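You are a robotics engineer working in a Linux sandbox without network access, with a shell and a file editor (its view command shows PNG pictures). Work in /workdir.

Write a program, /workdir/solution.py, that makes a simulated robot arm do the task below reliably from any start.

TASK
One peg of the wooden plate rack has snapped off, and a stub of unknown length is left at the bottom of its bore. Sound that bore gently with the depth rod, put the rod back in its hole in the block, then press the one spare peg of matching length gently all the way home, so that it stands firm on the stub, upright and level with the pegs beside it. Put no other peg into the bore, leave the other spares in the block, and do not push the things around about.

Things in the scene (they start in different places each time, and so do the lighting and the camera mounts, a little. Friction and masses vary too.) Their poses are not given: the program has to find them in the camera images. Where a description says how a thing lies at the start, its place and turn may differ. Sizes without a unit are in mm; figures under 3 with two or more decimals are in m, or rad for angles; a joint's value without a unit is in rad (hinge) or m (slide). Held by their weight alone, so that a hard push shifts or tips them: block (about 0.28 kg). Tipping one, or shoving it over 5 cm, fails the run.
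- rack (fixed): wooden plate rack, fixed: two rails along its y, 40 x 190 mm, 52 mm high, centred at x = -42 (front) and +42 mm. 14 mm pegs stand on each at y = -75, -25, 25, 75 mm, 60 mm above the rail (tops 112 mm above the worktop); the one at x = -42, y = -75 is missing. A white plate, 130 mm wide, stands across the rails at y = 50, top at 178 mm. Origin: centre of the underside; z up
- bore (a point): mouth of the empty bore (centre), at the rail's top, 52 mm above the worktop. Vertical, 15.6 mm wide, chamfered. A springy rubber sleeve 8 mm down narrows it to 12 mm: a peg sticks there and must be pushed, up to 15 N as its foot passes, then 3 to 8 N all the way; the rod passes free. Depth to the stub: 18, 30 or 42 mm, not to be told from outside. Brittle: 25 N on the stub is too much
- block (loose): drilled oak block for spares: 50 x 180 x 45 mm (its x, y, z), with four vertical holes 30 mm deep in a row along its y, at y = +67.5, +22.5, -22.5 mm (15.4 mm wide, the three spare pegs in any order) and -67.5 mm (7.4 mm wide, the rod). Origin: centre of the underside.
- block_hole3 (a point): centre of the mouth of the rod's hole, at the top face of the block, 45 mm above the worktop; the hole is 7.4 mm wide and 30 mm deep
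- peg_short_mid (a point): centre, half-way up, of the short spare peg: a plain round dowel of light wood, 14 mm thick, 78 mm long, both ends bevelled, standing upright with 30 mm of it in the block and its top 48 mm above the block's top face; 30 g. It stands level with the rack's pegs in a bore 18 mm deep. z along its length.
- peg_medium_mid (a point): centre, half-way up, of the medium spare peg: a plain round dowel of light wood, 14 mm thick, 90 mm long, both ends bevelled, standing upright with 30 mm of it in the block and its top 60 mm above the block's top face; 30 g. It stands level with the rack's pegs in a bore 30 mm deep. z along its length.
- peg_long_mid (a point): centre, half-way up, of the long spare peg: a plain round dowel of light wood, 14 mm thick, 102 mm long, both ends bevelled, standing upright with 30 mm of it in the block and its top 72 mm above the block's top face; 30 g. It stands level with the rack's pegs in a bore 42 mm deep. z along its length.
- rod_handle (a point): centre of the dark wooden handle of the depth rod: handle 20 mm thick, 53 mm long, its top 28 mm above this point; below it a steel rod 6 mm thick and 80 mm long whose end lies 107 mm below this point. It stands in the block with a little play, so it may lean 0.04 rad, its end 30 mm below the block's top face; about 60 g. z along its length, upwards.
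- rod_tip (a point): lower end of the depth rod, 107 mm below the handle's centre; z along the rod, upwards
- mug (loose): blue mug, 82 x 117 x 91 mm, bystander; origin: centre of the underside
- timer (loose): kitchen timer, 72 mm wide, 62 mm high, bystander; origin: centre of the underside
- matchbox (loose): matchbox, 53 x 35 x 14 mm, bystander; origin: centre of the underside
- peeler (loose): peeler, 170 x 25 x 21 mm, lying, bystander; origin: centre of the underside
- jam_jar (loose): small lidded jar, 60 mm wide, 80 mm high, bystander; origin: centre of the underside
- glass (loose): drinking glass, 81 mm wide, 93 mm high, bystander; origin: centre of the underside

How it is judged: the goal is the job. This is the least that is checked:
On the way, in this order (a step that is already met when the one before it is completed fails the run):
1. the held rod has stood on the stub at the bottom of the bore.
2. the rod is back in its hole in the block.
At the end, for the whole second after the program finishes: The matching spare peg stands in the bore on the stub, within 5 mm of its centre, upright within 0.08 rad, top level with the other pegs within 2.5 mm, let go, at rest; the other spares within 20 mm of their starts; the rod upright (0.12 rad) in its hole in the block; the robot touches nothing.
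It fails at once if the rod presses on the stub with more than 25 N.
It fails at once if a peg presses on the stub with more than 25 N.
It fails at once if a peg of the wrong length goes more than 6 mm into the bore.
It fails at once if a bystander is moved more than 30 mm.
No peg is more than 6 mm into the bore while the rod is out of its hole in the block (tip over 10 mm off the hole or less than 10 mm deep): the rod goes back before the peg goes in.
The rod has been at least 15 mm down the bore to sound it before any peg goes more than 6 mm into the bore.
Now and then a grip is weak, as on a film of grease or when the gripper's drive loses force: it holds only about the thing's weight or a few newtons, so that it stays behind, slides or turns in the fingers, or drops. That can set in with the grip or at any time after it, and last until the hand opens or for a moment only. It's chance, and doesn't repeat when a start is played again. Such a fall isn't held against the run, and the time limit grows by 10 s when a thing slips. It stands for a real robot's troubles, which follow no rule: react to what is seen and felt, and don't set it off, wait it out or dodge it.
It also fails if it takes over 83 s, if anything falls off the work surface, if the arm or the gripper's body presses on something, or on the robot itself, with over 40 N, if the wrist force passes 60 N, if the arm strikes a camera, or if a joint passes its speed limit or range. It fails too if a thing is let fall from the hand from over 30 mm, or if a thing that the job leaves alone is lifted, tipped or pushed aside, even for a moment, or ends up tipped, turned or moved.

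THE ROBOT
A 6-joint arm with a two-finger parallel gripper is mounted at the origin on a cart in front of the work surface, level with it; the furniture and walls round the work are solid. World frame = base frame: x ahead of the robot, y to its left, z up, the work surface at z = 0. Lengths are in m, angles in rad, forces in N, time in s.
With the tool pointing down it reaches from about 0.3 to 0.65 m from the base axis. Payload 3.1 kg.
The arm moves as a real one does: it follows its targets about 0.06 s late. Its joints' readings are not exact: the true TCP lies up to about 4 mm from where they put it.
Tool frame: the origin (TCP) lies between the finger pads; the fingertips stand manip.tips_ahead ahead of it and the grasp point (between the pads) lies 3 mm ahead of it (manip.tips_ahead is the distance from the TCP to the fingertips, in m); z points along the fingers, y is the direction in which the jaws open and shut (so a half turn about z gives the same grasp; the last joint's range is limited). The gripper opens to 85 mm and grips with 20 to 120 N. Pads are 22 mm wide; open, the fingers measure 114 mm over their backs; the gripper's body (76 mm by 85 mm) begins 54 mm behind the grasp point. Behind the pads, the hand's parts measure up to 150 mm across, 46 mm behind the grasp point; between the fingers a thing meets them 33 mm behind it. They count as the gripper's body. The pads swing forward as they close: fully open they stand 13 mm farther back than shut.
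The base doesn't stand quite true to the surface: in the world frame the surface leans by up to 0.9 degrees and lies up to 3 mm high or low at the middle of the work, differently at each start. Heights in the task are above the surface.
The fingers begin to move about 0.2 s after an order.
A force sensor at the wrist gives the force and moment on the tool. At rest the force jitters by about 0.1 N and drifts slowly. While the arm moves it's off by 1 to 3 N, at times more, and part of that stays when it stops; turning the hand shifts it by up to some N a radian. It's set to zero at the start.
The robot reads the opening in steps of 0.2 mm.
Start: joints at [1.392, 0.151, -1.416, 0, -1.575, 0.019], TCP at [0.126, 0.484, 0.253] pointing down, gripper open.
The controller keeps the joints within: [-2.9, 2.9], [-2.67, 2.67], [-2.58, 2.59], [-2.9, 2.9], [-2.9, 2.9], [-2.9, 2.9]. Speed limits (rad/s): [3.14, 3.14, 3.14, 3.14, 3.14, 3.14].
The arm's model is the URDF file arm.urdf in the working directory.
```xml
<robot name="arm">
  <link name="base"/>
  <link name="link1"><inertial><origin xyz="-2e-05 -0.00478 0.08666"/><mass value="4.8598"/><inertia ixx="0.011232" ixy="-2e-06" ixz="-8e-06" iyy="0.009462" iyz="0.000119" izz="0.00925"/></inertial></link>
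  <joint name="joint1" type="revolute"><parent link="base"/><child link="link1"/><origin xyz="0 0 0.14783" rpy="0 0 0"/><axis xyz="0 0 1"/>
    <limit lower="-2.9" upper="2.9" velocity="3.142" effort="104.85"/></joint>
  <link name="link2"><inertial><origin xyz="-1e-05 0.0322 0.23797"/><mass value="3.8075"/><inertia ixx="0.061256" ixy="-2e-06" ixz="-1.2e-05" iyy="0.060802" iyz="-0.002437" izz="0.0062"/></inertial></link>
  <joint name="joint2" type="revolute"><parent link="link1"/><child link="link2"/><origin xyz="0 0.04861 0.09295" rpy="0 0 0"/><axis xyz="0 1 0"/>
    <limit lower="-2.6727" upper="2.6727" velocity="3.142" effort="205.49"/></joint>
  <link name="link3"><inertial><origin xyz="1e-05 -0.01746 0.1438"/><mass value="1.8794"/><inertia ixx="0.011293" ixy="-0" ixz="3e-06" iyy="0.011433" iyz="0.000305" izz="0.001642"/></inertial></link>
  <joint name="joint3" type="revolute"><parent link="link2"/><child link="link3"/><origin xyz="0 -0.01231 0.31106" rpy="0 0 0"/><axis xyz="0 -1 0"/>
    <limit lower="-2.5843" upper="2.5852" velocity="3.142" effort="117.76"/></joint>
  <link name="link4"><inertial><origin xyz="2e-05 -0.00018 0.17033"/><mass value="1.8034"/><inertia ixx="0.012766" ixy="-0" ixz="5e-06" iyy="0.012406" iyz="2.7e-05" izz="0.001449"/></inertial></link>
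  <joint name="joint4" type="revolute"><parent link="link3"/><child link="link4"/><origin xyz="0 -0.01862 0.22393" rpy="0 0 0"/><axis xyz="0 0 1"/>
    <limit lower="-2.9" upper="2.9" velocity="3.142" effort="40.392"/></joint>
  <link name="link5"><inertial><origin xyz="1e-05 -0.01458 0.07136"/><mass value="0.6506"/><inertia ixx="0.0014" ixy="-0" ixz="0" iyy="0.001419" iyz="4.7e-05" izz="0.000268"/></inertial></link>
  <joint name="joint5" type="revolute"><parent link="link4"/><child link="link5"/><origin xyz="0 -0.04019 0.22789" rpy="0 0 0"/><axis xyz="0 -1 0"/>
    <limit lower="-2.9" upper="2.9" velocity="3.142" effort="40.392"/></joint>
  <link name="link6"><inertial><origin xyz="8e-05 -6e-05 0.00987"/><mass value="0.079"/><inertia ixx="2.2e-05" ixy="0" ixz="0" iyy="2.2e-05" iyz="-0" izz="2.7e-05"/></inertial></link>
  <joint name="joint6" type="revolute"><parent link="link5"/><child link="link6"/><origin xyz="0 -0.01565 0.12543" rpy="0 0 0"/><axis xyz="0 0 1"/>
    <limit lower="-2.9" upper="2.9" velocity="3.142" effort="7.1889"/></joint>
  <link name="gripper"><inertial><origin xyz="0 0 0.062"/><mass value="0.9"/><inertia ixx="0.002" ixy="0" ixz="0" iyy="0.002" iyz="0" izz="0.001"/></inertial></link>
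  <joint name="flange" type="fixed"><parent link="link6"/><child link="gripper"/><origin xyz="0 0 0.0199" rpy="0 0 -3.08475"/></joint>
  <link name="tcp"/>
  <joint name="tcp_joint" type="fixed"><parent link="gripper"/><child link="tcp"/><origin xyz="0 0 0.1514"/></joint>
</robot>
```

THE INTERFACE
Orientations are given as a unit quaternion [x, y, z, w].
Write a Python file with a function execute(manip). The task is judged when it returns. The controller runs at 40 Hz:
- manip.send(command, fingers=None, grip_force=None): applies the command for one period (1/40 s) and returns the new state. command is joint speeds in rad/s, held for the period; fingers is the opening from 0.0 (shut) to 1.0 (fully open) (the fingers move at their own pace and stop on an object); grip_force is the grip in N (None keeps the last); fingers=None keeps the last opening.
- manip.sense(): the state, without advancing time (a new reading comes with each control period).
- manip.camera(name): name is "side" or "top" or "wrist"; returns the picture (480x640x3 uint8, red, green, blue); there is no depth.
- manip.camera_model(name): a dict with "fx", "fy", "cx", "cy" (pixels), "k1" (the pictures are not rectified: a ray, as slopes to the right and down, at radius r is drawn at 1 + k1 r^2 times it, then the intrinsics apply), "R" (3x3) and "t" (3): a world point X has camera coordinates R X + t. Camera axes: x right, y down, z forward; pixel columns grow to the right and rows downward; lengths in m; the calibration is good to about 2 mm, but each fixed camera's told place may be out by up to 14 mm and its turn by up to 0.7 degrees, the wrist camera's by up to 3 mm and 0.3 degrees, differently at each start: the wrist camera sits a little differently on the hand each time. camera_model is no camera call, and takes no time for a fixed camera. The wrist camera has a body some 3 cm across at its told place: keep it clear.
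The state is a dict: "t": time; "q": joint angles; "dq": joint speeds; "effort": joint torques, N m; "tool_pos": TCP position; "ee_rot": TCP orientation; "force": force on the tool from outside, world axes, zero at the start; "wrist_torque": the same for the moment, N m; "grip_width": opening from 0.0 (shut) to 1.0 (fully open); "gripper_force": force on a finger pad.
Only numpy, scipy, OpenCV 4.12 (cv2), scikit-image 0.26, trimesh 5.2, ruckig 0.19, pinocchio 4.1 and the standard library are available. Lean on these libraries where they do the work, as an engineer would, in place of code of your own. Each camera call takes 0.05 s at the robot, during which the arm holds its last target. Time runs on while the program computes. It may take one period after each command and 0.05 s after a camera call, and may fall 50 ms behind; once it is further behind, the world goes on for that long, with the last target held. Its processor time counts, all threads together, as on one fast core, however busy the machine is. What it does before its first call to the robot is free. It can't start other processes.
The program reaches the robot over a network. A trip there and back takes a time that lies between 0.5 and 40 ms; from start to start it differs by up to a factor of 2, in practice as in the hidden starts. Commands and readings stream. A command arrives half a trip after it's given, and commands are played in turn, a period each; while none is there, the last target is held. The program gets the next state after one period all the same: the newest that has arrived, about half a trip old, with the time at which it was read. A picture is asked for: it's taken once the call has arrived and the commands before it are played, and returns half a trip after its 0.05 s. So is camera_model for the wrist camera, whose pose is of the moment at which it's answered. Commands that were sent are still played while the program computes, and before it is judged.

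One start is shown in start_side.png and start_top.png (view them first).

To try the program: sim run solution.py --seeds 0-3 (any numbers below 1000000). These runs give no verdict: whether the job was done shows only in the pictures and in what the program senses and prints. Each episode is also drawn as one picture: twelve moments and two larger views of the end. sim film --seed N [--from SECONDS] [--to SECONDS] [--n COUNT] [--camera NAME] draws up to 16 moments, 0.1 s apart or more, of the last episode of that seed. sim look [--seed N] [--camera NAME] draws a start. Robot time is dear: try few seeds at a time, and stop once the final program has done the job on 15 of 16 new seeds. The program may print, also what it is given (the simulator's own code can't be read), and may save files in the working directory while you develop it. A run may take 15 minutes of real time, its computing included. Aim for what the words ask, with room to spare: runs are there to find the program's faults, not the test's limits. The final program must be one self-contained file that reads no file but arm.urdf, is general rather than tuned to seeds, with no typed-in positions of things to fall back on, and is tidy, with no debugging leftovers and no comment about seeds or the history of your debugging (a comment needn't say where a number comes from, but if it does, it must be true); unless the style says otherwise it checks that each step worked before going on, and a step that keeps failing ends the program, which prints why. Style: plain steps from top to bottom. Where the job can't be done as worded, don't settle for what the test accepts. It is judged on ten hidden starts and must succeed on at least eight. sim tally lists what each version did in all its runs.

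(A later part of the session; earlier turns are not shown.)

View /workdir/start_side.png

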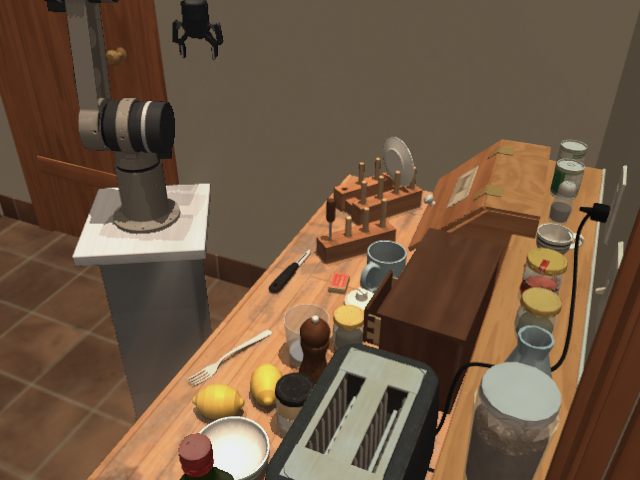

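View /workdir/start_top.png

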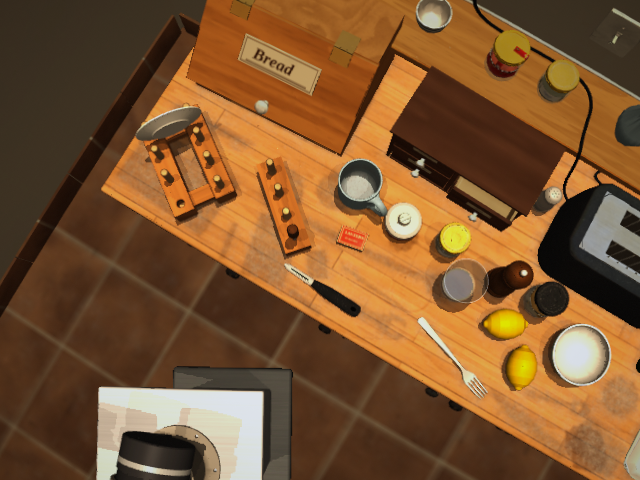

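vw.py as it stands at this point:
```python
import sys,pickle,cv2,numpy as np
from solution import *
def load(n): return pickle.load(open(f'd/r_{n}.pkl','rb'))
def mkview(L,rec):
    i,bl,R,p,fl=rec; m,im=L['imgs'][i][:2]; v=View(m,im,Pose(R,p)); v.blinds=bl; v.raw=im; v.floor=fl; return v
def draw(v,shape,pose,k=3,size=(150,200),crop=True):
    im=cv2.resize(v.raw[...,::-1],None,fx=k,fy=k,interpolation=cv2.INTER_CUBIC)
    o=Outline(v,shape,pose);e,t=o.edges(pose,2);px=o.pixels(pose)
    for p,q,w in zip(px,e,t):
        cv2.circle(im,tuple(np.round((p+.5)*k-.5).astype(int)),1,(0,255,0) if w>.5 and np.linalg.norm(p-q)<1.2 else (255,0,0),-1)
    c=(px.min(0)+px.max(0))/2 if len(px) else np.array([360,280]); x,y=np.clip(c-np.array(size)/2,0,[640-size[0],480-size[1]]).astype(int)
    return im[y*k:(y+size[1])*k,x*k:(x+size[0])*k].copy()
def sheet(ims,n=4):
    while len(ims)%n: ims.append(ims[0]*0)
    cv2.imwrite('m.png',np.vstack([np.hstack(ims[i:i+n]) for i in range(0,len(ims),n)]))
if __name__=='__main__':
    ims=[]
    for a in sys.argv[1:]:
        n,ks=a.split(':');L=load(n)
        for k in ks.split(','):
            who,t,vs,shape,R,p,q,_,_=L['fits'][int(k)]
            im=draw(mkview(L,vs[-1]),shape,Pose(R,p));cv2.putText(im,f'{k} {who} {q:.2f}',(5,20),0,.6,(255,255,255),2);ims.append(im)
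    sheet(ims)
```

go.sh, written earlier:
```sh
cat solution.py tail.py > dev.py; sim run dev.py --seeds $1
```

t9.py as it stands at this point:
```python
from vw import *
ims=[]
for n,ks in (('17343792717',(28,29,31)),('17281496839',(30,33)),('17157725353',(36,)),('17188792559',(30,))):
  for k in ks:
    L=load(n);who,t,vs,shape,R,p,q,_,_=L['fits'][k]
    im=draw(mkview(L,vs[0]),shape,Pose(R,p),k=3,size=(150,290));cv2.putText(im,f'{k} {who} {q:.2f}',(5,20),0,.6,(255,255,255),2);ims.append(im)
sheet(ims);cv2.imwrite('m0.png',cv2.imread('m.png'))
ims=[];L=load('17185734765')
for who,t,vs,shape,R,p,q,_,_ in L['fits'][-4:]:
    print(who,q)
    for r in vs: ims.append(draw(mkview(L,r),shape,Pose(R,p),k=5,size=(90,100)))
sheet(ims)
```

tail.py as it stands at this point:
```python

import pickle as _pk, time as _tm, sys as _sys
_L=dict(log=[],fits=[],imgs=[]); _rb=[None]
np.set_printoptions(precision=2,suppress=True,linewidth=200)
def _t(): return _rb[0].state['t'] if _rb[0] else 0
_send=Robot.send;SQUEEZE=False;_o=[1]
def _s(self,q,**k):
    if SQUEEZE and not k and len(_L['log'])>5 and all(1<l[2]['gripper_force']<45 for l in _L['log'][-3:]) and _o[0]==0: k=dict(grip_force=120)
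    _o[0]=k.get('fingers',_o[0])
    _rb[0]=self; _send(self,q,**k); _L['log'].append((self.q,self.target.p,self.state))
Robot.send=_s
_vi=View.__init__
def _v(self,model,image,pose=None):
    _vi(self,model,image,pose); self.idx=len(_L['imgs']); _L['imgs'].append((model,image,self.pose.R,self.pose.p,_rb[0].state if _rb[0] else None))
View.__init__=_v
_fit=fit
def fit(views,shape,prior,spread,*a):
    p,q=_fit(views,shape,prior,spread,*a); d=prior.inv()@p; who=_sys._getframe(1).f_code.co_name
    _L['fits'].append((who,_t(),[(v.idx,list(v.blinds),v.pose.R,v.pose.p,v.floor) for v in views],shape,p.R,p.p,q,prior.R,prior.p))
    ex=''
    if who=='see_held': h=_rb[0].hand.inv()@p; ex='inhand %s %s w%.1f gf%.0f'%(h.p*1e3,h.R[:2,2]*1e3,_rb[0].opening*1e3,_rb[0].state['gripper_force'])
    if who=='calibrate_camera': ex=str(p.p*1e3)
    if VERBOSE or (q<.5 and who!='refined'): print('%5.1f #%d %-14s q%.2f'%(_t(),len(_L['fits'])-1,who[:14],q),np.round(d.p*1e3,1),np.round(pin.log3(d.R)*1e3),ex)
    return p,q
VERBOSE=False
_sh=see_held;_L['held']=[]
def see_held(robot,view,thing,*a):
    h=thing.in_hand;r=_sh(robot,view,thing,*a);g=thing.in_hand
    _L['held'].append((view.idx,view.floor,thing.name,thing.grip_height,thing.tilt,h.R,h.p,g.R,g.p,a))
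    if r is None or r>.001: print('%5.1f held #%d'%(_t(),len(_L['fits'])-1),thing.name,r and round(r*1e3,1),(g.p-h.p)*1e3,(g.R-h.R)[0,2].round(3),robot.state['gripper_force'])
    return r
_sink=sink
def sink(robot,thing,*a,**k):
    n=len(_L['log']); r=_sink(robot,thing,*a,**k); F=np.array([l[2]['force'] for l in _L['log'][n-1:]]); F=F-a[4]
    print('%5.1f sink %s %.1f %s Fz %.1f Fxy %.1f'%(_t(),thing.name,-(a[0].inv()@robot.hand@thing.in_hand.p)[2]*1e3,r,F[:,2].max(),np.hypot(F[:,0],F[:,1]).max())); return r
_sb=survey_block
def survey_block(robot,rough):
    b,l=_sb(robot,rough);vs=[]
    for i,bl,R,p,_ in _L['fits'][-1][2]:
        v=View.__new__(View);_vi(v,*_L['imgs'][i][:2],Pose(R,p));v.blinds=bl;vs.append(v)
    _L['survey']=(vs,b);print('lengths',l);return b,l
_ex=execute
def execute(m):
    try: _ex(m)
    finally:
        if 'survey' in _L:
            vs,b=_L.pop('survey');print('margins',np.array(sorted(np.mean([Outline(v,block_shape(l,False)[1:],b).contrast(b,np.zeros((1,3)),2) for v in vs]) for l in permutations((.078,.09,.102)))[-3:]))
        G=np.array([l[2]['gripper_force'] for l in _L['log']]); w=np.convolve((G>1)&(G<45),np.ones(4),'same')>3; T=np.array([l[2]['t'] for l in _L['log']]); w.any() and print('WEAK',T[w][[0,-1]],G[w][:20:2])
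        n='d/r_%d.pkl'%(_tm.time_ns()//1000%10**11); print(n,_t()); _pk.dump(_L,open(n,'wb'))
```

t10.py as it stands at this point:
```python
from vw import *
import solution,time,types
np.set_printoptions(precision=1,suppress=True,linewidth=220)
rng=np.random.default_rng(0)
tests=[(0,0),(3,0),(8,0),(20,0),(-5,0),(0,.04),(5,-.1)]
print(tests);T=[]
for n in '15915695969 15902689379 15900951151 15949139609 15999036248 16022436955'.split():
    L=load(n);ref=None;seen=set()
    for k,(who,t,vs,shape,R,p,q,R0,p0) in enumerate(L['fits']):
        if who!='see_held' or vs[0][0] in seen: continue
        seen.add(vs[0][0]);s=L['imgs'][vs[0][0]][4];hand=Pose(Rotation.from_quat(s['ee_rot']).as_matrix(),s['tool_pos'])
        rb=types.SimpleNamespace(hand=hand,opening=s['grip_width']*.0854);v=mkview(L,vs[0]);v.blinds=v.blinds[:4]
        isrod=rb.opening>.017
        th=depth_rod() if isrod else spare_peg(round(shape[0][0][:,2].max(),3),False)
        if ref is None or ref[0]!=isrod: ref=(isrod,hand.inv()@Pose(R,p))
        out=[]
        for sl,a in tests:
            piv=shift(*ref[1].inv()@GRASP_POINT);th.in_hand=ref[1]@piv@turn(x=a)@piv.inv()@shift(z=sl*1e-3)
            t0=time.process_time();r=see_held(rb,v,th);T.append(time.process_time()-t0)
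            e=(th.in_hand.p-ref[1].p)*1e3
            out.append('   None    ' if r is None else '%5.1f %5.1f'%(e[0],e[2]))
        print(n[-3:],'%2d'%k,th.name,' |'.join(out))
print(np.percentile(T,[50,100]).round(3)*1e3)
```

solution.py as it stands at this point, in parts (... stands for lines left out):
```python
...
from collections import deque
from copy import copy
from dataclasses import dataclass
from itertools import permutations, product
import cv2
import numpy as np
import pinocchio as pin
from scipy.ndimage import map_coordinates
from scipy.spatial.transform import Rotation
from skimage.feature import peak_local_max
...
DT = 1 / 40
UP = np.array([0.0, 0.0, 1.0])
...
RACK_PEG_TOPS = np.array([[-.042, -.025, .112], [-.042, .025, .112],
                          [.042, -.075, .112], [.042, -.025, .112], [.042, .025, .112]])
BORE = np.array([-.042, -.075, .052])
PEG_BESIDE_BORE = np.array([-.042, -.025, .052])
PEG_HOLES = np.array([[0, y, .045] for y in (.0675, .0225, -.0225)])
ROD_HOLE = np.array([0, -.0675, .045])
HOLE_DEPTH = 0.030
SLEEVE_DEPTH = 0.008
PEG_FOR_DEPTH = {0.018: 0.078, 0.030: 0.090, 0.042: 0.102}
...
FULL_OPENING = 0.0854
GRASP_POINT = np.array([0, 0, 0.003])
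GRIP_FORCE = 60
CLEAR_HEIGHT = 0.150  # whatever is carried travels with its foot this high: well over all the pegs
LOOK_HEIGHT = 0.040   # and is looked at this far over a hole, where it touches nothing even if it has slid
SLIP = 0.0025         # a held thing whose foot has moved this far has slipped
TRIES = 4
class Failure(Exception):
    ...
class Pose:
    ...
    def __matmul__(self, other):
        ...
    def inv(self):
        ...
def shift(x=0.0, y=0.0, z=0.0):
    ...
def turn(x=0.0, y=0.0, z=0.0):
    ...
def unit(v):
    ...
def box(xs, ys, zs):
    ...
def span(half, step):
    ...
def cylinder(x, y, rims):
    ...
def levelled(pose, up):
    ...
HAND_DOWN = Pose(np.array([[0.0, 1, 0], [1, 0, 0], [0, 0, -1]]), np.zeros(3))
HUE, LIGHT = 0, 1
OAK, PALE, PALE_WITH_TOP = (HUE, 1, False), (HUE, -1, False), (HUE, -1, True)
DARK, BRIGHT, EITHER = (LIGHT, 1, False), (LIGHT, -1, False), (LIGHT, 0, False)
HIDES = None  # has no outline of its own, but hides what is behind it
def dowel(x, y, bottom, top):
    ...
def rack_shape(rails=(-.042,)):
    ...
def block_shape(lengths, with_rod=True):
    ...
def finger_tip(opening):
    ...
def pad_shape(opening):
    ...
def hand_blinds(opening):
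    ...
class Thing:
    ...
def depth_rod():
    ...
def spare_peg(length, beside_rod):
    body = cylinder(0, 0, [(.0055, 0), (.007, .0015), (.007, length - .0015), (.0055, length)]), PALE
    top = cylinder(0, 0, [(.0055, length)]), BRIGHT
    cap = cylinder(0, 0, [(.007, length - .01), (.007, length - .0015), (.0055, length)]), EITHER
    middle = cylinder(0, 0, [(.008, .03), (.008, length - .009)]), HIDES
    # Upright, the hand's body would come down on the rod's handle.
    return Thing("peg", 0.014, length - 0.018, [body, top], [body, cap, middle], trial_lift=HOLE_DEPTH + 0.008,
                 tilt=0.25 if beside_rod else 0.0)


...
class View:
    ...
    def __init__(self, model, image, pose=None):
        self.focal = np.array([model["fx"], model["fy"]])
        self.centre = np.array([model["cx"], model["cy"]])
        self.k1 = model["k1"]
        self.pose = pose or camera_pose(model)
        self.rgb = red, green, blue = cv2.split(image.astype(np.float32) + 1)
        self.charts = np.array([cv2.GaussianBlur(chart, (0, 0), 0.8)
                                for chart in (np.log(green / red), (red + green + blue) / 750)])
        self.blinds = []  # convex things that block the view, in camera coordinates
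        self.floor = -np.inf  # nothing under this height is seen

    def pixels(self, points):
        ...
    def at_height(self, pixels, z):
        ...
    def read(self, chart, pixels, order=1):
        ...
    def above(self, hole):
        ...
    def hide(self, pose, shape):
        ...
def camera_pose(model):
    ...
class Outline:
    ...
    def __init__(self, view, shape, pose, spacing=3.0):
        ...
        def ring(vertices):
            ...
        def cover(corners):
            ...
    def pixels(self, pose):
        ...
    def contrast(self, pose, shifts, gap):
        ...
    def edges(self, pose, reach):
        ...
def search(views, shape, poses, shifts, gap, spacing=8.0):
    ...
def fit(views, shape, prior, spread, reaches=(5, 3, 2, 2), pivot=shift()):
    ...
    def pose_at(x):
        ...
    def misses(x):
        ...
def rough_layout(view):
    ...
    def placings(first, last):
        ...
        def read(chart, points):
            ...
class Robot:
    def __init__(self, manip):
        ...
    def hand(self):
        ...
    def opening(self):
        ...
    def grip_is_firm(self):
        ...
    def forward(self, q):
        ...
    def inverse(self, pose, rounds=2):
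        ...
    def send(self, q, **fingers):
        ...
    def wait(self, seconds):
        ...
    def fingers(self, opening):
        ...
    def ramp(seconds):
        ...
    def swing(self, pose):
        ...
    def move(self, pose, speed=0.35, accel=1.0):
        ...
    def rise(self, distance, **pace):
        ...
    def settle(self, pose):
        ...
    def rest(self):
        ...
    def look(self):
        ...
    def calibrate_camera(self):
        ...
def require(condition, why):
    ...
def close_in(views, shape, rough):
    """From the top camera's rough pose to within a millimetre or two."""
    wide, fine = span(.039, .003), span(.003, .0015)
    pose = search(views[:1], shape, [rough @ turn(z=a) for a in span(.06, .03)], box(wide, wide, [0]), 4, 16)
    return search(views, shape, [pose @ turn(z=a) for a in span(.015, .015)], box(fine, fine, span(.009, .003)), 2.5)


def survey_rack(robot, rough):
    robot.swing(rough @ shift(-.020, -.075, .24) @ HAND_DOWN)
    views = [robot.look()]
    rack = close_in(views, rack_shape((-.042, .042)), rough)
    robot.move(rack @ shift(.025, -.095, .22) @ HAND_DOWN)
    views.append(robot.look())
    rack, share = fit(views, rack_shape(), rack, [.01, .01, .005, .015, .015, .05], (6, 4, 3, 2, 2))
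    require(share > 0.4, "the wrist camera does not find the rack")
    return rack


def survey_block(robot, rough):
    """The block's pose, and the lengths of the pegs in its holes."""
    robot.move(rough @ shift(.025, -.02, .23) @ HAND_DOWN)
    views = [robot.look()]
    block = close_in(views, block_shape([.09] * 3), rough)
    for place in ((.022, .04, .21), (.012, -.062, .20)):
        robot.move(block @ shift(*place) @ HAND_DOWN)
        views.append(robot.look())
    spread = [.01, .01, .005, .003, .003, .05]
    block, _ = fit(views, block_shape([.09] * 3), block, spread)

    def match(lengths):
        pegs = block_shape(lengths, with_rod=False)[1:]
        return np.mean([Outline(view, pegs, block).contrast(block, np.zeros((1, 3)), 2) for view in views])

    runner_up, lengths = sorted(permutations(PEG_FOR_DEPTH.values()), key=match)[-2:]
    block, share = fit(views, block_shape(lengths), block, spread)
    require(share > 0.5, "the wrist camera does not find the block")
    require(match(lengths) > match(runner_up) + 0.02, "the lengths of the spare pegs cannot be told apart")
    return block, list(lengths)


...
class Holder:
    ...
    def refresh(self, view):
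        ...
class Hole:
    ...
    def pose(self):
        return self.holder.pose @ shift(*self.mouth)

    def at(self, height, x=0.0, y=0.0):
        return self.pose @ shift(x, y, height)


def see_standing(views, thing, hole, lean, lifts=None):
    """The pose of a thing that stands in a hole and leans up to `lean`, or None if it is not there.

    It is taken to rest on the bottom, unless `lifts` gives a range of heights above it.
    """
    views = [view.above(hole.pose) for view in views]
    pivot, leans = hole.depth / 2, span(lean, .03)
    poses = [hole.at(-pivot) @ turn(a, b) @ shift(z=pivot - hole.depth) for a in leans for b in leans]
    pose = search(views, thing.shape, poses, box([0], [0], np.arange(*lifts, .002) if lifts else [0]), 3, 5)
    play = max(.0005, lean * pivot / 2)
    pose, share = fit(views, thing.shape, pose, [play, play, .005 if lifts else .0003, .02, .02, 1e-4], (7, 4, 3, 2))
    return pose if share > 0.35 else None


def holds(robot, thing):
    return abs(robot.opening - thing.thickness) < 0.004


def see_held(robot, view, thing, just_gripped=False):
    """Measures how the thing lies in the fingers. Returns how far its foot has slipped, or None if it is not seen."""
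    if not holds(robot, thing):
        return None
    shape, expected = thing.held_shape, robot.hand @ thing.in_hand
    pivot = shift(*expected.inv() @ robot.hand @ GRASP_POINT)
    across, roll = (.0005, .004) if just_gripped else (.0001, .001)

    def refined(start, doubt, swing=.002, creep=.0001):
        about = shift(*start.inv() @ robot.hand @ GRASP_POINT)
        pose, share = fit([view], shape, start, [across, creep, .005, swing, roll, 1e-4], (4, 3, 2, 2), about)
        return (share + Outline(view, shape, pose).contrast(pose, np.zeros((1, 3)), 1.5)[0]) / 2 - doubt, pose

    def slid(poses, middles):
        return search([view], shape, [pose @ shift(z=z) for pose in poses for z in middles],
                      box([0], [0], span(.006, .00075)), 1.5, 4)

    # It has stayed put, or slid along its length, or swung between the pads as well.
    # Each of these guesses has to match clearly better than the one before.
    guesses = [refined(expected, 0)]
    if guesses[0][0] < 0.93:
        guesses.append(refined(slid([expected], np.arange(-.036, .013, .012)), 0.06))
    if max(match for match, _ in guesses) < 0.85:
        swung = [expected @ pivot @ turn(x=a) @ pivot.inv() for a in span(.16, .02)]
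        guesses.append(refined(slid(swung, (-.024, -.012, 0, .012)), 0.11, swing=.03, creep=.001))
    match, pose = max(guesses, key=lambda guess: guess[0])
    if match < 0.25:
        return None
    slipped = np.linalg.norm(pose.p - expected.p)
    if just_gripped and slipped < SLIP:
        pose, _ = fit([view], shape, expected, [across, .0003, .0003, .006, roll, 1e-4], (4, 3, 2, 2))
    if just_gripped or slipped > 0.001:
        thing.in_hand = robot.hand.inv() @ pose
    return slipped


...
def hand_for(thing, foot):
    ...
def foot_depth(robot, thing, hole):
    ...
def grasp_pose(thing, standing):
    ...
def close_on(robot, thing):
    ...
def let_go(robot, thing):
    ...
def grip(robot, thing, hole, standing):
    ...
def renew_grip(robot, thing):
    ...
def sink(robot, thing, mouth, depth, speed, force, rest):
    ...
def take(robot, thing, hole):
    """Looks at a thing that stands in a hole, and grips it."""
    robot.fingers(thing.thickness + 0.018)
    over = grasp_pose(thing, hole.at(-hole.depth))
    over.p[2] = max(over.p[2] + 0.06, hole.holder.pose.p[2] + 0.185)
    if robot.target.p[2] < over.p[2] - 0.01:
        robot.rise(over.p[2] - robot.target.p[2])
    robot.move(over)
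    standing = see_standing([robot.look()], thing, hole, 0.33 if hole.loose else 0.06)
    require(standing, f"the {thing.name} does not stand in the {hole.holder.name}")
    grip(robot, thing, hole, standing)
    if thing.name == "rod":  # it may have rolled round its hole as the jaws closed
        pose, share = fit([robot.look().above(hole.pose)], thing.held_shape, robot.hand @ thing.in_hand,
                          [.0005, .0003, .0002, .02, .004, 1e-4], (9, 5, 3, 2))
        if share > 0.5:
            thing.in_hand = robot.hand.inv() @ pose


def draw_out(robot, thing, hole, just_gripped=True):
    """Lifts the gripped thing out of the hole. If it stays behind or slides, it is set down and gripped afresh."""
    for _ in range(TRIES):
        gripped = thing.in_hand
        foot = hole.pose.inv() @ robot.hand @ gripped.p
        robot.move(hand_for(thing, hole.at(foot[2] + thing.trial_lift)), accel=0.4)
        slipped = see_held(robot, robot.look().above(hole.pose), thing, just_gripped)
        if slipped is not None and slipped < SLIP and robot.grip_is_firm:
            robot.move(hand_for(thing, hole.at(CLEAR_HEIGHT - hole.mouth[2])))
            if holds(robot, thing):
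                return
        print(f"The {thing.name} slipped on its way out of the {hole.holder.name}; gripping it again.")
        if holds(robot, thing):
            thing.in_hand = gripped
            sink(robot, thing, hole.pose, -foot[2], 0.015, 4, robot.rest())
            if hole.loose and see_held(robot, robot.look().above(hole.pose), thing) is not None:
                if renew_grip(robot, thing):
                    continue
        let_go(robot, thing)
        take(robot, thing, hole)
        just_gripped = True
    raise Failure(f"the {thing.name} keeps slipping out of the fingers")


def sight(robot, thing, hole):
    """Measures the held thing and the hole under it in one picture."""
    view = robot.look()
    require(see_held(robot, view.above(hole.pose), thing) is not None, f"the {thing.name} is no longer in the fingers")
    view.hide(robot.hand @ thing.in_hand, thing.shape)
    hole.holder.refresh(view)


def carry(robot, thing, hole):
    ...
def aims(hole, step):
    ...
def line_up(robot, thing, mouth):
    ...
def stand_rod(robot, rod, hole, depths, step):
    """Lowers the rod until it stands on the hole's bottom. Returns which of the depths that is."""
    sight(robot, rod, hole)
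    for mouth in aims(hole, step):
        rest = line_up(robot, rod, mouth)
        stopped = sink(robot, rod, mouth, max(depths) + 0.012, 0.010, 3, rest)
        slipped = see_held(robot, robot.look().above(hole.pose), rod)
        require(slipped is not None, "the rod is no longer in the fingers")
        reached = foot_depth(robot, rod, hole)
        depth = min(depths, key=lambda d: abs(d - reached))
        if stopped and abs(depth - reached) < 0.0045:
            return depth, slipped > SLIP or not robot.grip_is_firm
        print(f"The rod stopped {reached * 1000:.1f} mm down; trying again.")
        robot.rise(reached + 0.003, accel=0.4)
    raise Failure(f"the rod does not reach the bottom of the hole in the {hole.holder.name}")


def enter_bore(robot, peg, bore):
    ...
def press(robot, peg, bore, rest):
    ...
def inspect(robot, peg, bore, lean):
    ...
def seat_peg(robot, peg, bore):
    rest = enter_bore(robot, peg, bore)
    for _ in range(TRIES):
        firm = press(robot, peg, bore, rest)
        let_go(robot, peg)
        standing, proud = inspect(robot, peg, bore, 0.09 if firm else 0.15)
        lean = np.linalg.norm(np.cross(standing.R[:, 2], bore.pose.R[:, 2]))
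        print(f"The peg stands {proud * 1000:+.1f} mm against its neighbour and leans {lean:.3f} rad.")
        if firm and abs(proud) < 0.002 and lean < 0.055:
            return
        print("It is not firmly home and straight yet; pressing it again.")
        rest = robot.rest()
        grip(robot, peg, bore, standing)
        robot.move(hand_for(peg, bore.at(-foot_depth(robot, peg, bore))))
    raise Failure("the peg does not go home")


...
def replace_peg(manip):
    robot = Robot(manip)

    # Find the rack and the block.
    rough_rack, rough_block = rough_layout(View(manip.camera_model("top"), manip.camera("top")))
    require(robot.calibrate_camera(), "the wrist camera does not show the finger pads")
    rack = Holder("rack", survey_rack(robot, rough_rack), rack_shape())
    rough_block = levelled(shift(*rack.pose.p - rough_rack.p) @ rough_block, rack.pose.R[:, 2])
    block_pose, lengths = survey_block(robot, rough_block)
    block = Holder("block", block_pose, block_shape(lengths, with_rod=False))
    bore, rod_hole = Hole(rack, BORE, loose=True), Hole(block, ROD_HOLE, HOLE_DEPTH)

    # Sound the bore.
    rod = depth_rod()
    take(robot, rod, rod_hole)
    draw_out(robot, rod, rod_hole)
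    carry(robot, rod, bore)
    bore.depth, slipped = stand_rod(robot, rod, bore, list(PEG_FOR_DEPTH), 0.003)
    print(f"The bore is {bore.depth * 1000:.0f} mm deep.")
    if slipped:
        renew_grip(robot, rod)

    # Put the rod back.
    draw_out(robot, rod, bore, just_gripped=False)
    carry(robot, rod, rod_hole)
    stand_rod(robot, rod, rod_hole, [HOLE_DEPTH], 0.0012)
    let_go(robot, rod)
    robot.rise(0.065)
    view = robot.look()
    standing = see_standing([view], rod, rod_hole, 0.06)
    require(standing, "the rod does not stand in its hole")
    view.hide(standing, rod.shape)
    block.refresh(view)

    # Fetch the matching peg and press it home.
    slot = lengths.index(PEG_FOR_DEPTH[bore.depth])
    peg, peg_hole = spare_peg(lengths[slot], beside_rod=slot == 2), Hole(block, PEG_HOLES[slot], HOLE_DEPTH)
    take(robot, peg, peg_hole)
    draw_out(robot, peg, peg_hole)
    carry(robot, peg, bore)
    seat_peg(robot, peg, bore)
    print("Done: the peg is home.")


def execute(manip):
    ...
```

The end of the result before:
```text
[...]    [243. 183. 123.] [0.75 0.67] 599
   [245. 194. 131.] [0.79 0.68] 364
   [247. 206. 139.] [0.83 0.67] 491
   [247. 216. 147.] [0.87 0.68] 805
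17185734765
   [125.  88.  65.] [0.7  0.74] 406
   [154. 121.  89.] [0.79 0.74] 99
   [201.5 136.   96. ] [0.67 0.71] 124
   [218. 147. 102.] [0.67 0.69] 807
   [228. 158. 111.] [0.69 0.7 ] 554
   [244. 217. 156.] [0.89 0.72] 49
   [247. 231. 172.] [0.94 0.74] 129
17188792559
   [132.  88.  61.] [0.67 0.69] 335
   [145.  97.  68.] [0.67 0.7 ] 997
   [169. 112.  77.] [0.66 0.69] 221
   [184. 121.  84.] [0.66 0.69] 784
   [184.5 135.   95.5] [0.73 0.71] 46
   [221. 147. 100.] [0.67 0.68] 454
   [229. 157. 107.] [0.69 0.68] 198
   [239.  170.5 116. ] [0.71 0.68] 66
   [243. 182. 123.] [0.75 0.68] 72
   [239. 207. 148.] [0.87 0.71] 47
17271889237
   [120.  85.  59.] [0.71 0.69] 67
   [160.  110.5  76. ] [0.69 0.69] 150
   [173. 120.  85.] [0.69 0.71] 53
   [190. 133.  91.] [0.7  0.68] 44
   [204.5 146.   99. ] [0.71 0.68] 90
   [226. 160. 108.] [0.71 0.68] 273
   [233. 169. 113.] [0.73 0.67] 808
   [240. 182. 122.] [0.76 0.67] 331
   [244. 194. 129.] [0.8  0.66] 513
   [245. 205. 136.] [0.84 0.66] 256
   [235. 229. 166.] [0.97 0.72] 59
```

```bash
cd /workdir; cat > t16.py <<'E'
from vw import *
import glob,collections
np.set_printoptions(precision=2,suppress=True,linewidth=220)
Q=collections.defaultdict(list)
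for f in sorted(glob.glob('d/r_*'))[-13:]:
    L=pickle.load(open(f,'rb'));F=L['fits']
    vs=[mkview(L,r) for r in F[2][2]];b=Pose(F[2][4],F[2][5])
    sc=sorted(np.mean([Outline(v,block_shape(l,False)[1:],b).contrast(b,np.zeros((1,3)),2) for v in vs]) for l in permutations((.078,.09,.102)));Q['margin'].append(sc[-1]-sc[-2])
    st=[]
    for who,t,vs,shape,R,p,q,R0,p0 in F:
        V=[mkview(L,r) for r in vs] if who in('survey_rack','survey_block','refresh','see_standing') else None
        if who in('survey_rack','survey_block','refresh'):
            P,q2=fit(V,shape,Pose(R,p),[.002,.002,.002,.003,.003,.01]);Q[who].append(q2);Q['d_'+who].append(np.linalg.norm(P.p-p)*1e3)
        if who=='see_standing' and len(vs)>1:
            P,q2=fit(V,shape,Pose(R0,p0),[.001,.001,.005,.02,.02,1e-4],(7,4,3,2));st.append(P)
    if st: Q['proud'].append((st[-2].p-st[-1].p)[2]*1e3)
for k,v in Q.items(): print(k,np.array(v) if k in('margin','proud') else np.percentile(v,[0,10,50,90,100]))
E
python t16.py; cp solution.py sol_a.py; python - <<'E'
s=open('solution.py').read()
def rep(a,b):
    global s
    assert s.count(a)==1,a
    s=s.replace(a,b)
rep('''        self.charts = np.array([cv2.GaussianBlur(chart, (0, 0), 0.8)
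                                for chart in (np.log(green / red), (red + green + blue) / 750)])''','''        # Where red saturates, blue against green stands in, matched to the hue of the wood that is less bright.
        hue, stand_in = np.log(green / red), 2 * np.log(blue / green)
        wood = ((red > 120) & (red < 215) & (hue < -0.3))[::3, ::3]
        if wood.any():
            stand_in += np.median((hue - stand_in)[::3, ::3][wood])
            hue += np.clip((cv2.blur(red, (3, 3)) - 218) / 20, 0, 1) * np.minimum(stand_in - hue, 0)
        self.charts = np.array([cv2.GaussianBlur(chart, (0, 0), 0.8) for chart in (hue, (red + green + blue) / 750)])''')
open('solution.py','w').write(s)
E
python t16.py; python - <<'E'
from vw import *
ims=[]
for n,k in (('17281496839',33),('17157725353',36),('17157725353',2),('17343792717',29)):
    L=load(n);v=mkview(L,L['fits'][k][2][0]);ims.append(np.hstack([v.raw[:400,220:520,::-1],cv2.cvtColor(np.clip((v.charts[0][:400,220:520]+.5)*600,0,255).astype(np.uint8),cv2.COLOR_GRAY2BGR)]))
sheet(ims,2)
E
```

View /workdir/m.png

```text
margin [0.07 0.14 0.11 0.07 0.08 0.03 0.1  0.14 0.08 0.09 0.07 0.11 0.08]
survey_rack [0.62 0.72 0.8  0.85 0.87]
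d_survey_rack [0.01 0.02 0.03 0.05 0.06]
survey_block [0.75 0.78 0.87 0.92 0.95]
d_survey_block [0.02 0.02 0.04 0.09 0.34]
refresh [0.57 0.64 0.8  0.9  0.94]
d_refresh [0.03 0.06 0.15 0.4  0.73]
proud [-1.75  0.83  1.09  0.19  1.15  1.94  1.31 -0.77 -1.09 -0.95  0.21]
margin [0.08 0.14 0.11 0.08 0.08 0.1  0.07 0.14 0.12 0.09 0.11 0.1  0.1 ]
survey_rack [0.74 0.76 0.86 0.91 0.93]
d_survey_rack [0.05 0.08 0.6  1.33 1.74]
survey_block [0.8  0.82 0.89 0.93 0.95]
d_survey_block [0.02 0.04 0.17 1.45 2.69]
refresh [0.48 0.73 0.87 0.93 0.95]
d_refresh [0.04 0.11 0.49 1.34 3.41]
proud [-1.35  0.72  1.1  -0.16  0.81  0.7   0.82  1.   -2.04 -1.05  0.23]
```

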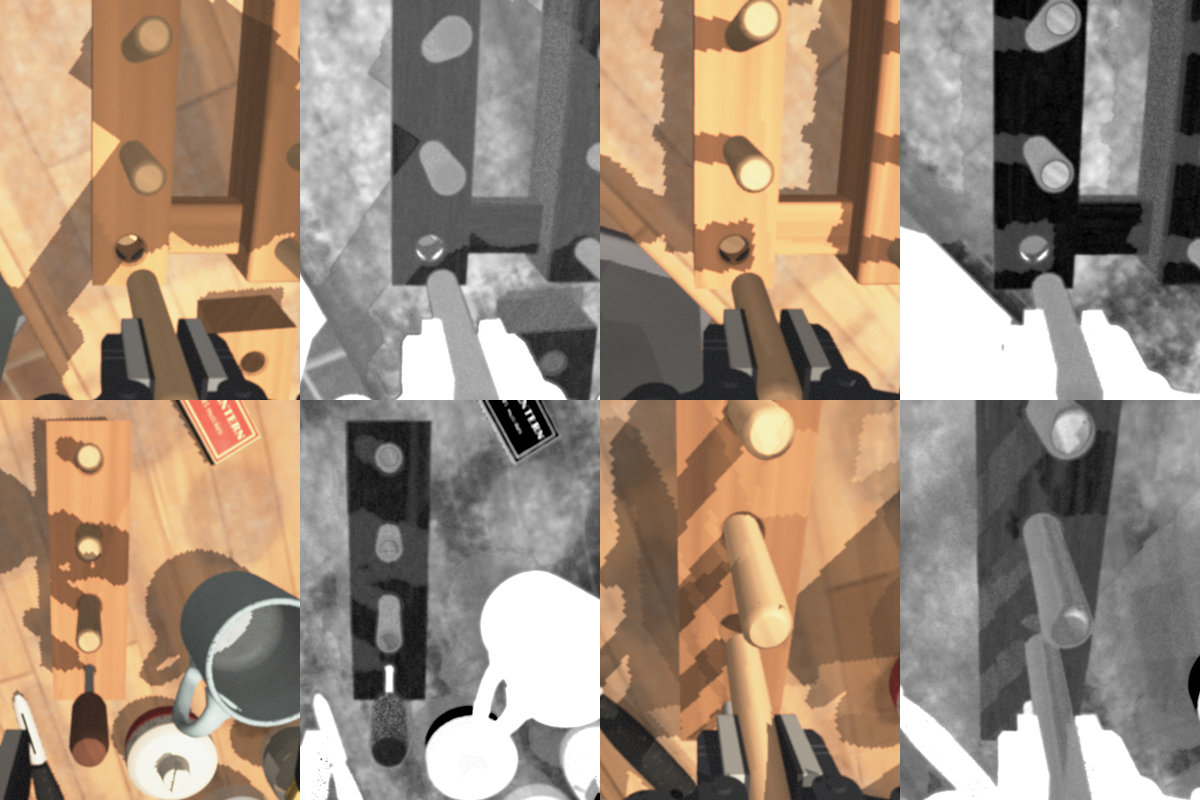

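```bash
cd /workdir; python - <<'E'
s=open('solution.py').read()
def rep(a,b,n=1):
    global s
    assert s.count(a)==n,(a,s.count(a))
    s=s.replace(a,b)
rep('''    cap = cylinder(0, 0, [(.007, length - .01), (.007, length - .0015), (.0055, length)]), EITHER
    middle = cylinder(0, 0, [(.008, .03), (.008, length - .009)]), HIDES
''','''    upper = cylinder(0, 0, [(.008, .026), (.008, length + .002)]), HIDES
''')
rep('''[body, cap, middle], trial_lift=HOLE_DEPTH + 0.008,
                 tilt=0.25 if beside_rod else 0.0)''','''[body, upper],
                 trial_lift=HOLE_DEPTH + (0.028 if beside_rod else 0.012), tilt=0.25 if beside_rod else 0.0)''')
rep('''    # Upright, the hand's body would come down on the rod's handle.
''','''    # Beside the rod the hand leans away from the handle, which its body would come down on.
''')
rep("def see_held(robot, view, thing, just_gripped=False):","def see_held(robot, view, thing, hole, just_gripped=False):")
rep('''    pivot = shift(*expected.inv() @ robot.hand @ GRASP_POINT)
''','''    if expected.p[2] < hole.pose.p[2]:
        view = view.above(hole.pose)
    pivot = shift(*expected.inv() @ robot.hand @ GRASP_POINT)
''')
rep("see_held(robot, robot.look().above(hole.pose), thing, just_gripped)","see_held(robot, robot.look(), thing, hole, just_gripped)")
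rep("see_held(robot, robot.look().above(hole.pose), thing)","see_held(robot, robot.look(), thing, hole)")
rep("see_held(robot, robot.look().above(hole.pose), rod)","see_held(robot, robot.look(), rod, hole)")
rep('''    require(see_held(robot, view.above(hole.pose), thing) is not None, f"the {thing.name} is no longer in the fingers")
''','''    require(holds(robot, thing), f"the {thing.name} has dropped out of the fingers")
    see_held(robot, view, thing, hole)
''')
rep("if firm and abs(proud) < 0.002 and lean < 0.055:","if firm and abs(proud) < 0.004 and lean < 0.055:")
rep("        if firm and abs","        # Touch tells that it is on the stub; the height, which is good to a millimetre or two, that it was no jam.\n        if firm and abs")
open('solution.py','w').write(s)
t=open('tail.py').read()
t=t.replace("g.R,g.p,a))","g.R,g.p))")
open('tail.py','w').write(t)
t=open('t10.py').read()
t=t.replace("see_held(rb,v,th)","see_held(rb,v,th,types.SimpleNamespace(pose=shift(z=v.floor)))").replace("        isrod=","        v.floor0=v.floor\n        isrod=").replace("shift(z=v.floor)","shift(z=v.floor0)").replace("        out=[]","        v.floor=-np.inf\n        if not isrod and (hand@ref[1].p)[2]<v.floor0: continue\n        out=[]")
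open('t10.py','w').write(t)
E
python t10.py | awk 'NR==1 || /peg/ || NR%8==0 || /^\[/'; sh go.sh 20,21,25,26
```

```text
[(0, 0), (3, 0), (8, 0), (20, 0), (-5, 0), (0, 0.04), (5, -0.1)]
969 14 rod   0.0   0.0 | -0.1  -0.0 | -0.1  -0.0 | -0.1  -0.0 | -0.1   0.1 | -0.3   0.2 | -0.3   0.2
969 20 peg   0.0   0.0 | -0.2  -0.7 | -0.2  -0.7 | -0.2  -0.7 | -0.2  -0.6 | -0.2  -0.5 | -0.2  -0.6
969 21 peg   0.0   0.0 | -0.1  -0.6 | -0.2  -0.6 | -0.1  -0.6 | -0.1  -0.6 | -0.2  -0.5 | -0.3   0.1
379 11 rod   0.0   0.0 |  0.0  -0.0 | -0.0  -0.1 | -0.0  -0.1 |  0.0  -0.0 |  0.3   0.1 |  0.3   0.1
379 20 peg   0.0   0.0 |  0.0   0.2 |  0.0  -0.1 |  0.0   0.3 | -0.0   0.5 |  0.1   0.1 |  0.0   0.3
379 21 peg   0.0   0.0 |  0.0   0.3 | -0.0   0.3 | -0.0   0.3 | -0.0   0.4 | -0.0   0.3 | -0.0   0.3
151  8 rod   0.0   0.0 |  0.0  -0.1 | -0.0  -0.1 | -0.0  -0.0 | -0.0   0.0 | -0.0   0.0 | -0.0   0.0
151 20 peg   0.0   0.0 | -0.0  -0.1 |  0.0  -0.2 | -0.0  -0.1 | -0.0  -0.0 | -0.1   0.1 | -0.2   0.1
151 21 peg   0.0   0.0 |  0.0  -0.2 |  0.0  -0.3 | -0.0  -0.1 | -0.0  -0.1 | -0.6   1.1 | -0.2   0.3
609  5 rod   0.0   0.0 | -0.0  -0.1 |  0.0  -0.1 | -0.0  -0.1 | -0.0  -0.0 | -0.3  -0.2 |  0.1   0.1
609 20 peg   0.0   0.0 |  0.0  -0.7 |  0.0  -1.0 |  0.0  -0.7 |  0.0  -0.3 |  0.2  -0.9 |  0.2  -1.0
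609 22 peg   0.0   1.2 |  0.0   0.9 |  0.0   0.0 |  0.0   1.3 |  0.0   1.4 |  0.3   0.3 |  0.4   0.3
609 23 peg   0.0   0.0 |  0.0   0.5 |  0.0   0.8 |  0.0   0.8 |  0.0   1.5 |  1.3  -1.6 |  1.4  -1.9
248 12 rod   0.0   0.0 |  0.0   0.0 |  0.0  -0.0 |  0.0   0.0 |  0.0   0.1 |  0.1  -0.0 |  0.1  -0.0
248 20 peg  -0.0  -1.0 |  0.0  -1.1 |  0.0  -1.2 | -0.0  -1.1 | -0.0  -1.0 | -0.1  -0.9 | -0.1  -0.9
248 21 peg   0.0   0.0 |  0.0   0.0 |  0.0  -0.1 |  0.0   0.1 | -0.0   0.2 |  2.2  -4.6 | -1.3   2.6
955 10 rod   0.0   0.0 |  0.0  -0.1 |  0.0  -0.0 |  0.0  -0.0 | -0.0   0.0 |  4.2  -1.7 |  0.4  -0.4
955 20 peg  -0.5  -2.1 | -0.7  -2.9 | -0.6  -2.3 | -0.5  -2.1 | -0.5  -2.1 | -0.6  -1.8 | -0.4  -2.7
955 21 peg  -0.4  -1.7 | -0.4  -1.7 | -0.5  -1.9 |  0.8   3.2 |  0.9   3.6 |  0.7   3.2 |  0.8   3.6
[ 26. 210.]
seed 20: ran (45.34 s, 0.61 s of it while the program computed)
  peaks (forces smoothed over 0.04 s; joint_speed as a share of its limit): {'wrist_N': 13.54, 'joint_speed': 0.48}
  printed:
    lengths [0.102, 0.09, 0.078]
     17.6 sink rod 17.9 True Fz 3.8 Fxy 0.5
    The bore is 18 mm deep.
     27.1 sink rod 30.3 True Fz 4.0 Fxy 0.6
     33.1 held #23 peg 1.2 [-0.35  0.22 -0.12] -0.001 58.353580489056185
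     38.5 sink peg 5.1 False Fz 0.4 Fxy 0.6
     39.5 sink peg 13.1 False Fz 8.6 Fxy 0.8
     40.4 sink peg 17.5 True Fz 13.7 Fxy 1.4
    The peg stands +1.2 mm against its neighbour and leans 0.024 rad.
    Done: the peg is home.
    margins [0.73 0.86 0.94]
    d/r_17591085082.pkl 43.8417
seed 21: ran (46.41 s, 0.66 s of it while the program computed)
  peaks (forces smoothed over 0.04 s; joint_speed as a share of its limit): {'wrist_N': 14.08, 'joint_speed': 0.47}
  printed:
    lengths [0.078, 0.09, 0.102]
     18.2 sink rod 18.3 True Fz 4.0 Fxy 0.5
    The bore is 18 mm deep.
     28.1 sink rod 30.5 True Fz 3.9 Fxy 0.7
     34.3 held #25 peg 1.3 [-0.22  0.21 -0.1 ] -0.0 58.34470622241497
     39.8 sink peg 5.1 False Fz 0.5 Fxy 0.5
     40.9 sink peg 13.0 False Fz 7.3 Fxy 0.5
     41.7 sink peg 17.7 True Fz 13.9 Fxy 1.9
    The peg stands -0.3 mm against its neighbour and leans 0.008 rad.
    Done: the peg is home.
    margins [0.82 0.89 0.99]
    d/r_17595054602.pkl 44.9083
seed 25: ran (48.78 s, 0.7 s of it while the program computed)
  peaks (forces smoothed over 0.04 s; joint_speed as a share of its limit): {'wrist_N': 13.2, 'joint_speed': 0.48}
  printed:
    lengths [0.078, 0.102, 0.09]
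     19.4 sink rod 29.7 True Fz 4.1 Fxy 0.5
    The bore is 30 mm deep.
     29.2 sink rod 30.2 True Fz 4.1 Fxy 0.8
     35.2 held #25 peg 2.2 [-0.16 -0.19 -0.03] -0.0 58.35168140549058
     38.1 held #28 peg 2.4 [-0.62 -0.06 -2.29] 0.0 58.35574752941284
     40.8 sink peg 5.1 False Fz 3.4 Fxy 0.8
     41.8 sink peg 13.1 False Fz 7.7 Fxy 1.2
     43.8 sink peg 26.8 True Fz 13.3 Fxy 1.6
    The peg stands -0.0 mm against its neighbour and leans 0.025 rad.
    Done: the peg is home.
    margins [0.78 0.79 0.89]
    d/r_17603884657.pkl 47.2167
seed 26: ran (47.96 s, 0.62 s of it while the program computed)
  peaks (forces smoothed over 0.04 s; joint_speed as a share of its limit): {'wrist_N': 14.54, 'joint_speed': 0.47}
  printed:
    lengths [0.09, 0.102, 0.078]
     19.0 sink rod 30.5 True Fz 3.8 Fxy 0.5
    The bore is 30 mm deep.
     28.6 sink rod 30.4 True Fz 4.8 Fxy 1.2
     40.0 sink peg 5.1 False Fz 0.2 Fxy 0.4
     41.0 sink peg 13.1 False Fz 7.5 Fxy 1.3
     43.3 sink peg 30.5 True Fz 13.9 Fxy 2.4
    The peg stands -0.3 mm against its neighbour and leans 0.007 rad.
    Done: the peg is home.
    margins [0.83 0.85 0.97]
    d/r_17597877804.pkl 46.5417
seed 20 drawn, picture: /workdir/pics/film_61_20.png
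seed 21 drawn, picture: /workdir/pics/film_61_21.png
seed 25 drawn, picture: /workdir/pics/film_61_25.png
seed 26 drawn, picture: /workdir/pics/film_61_26.png
4 run
```

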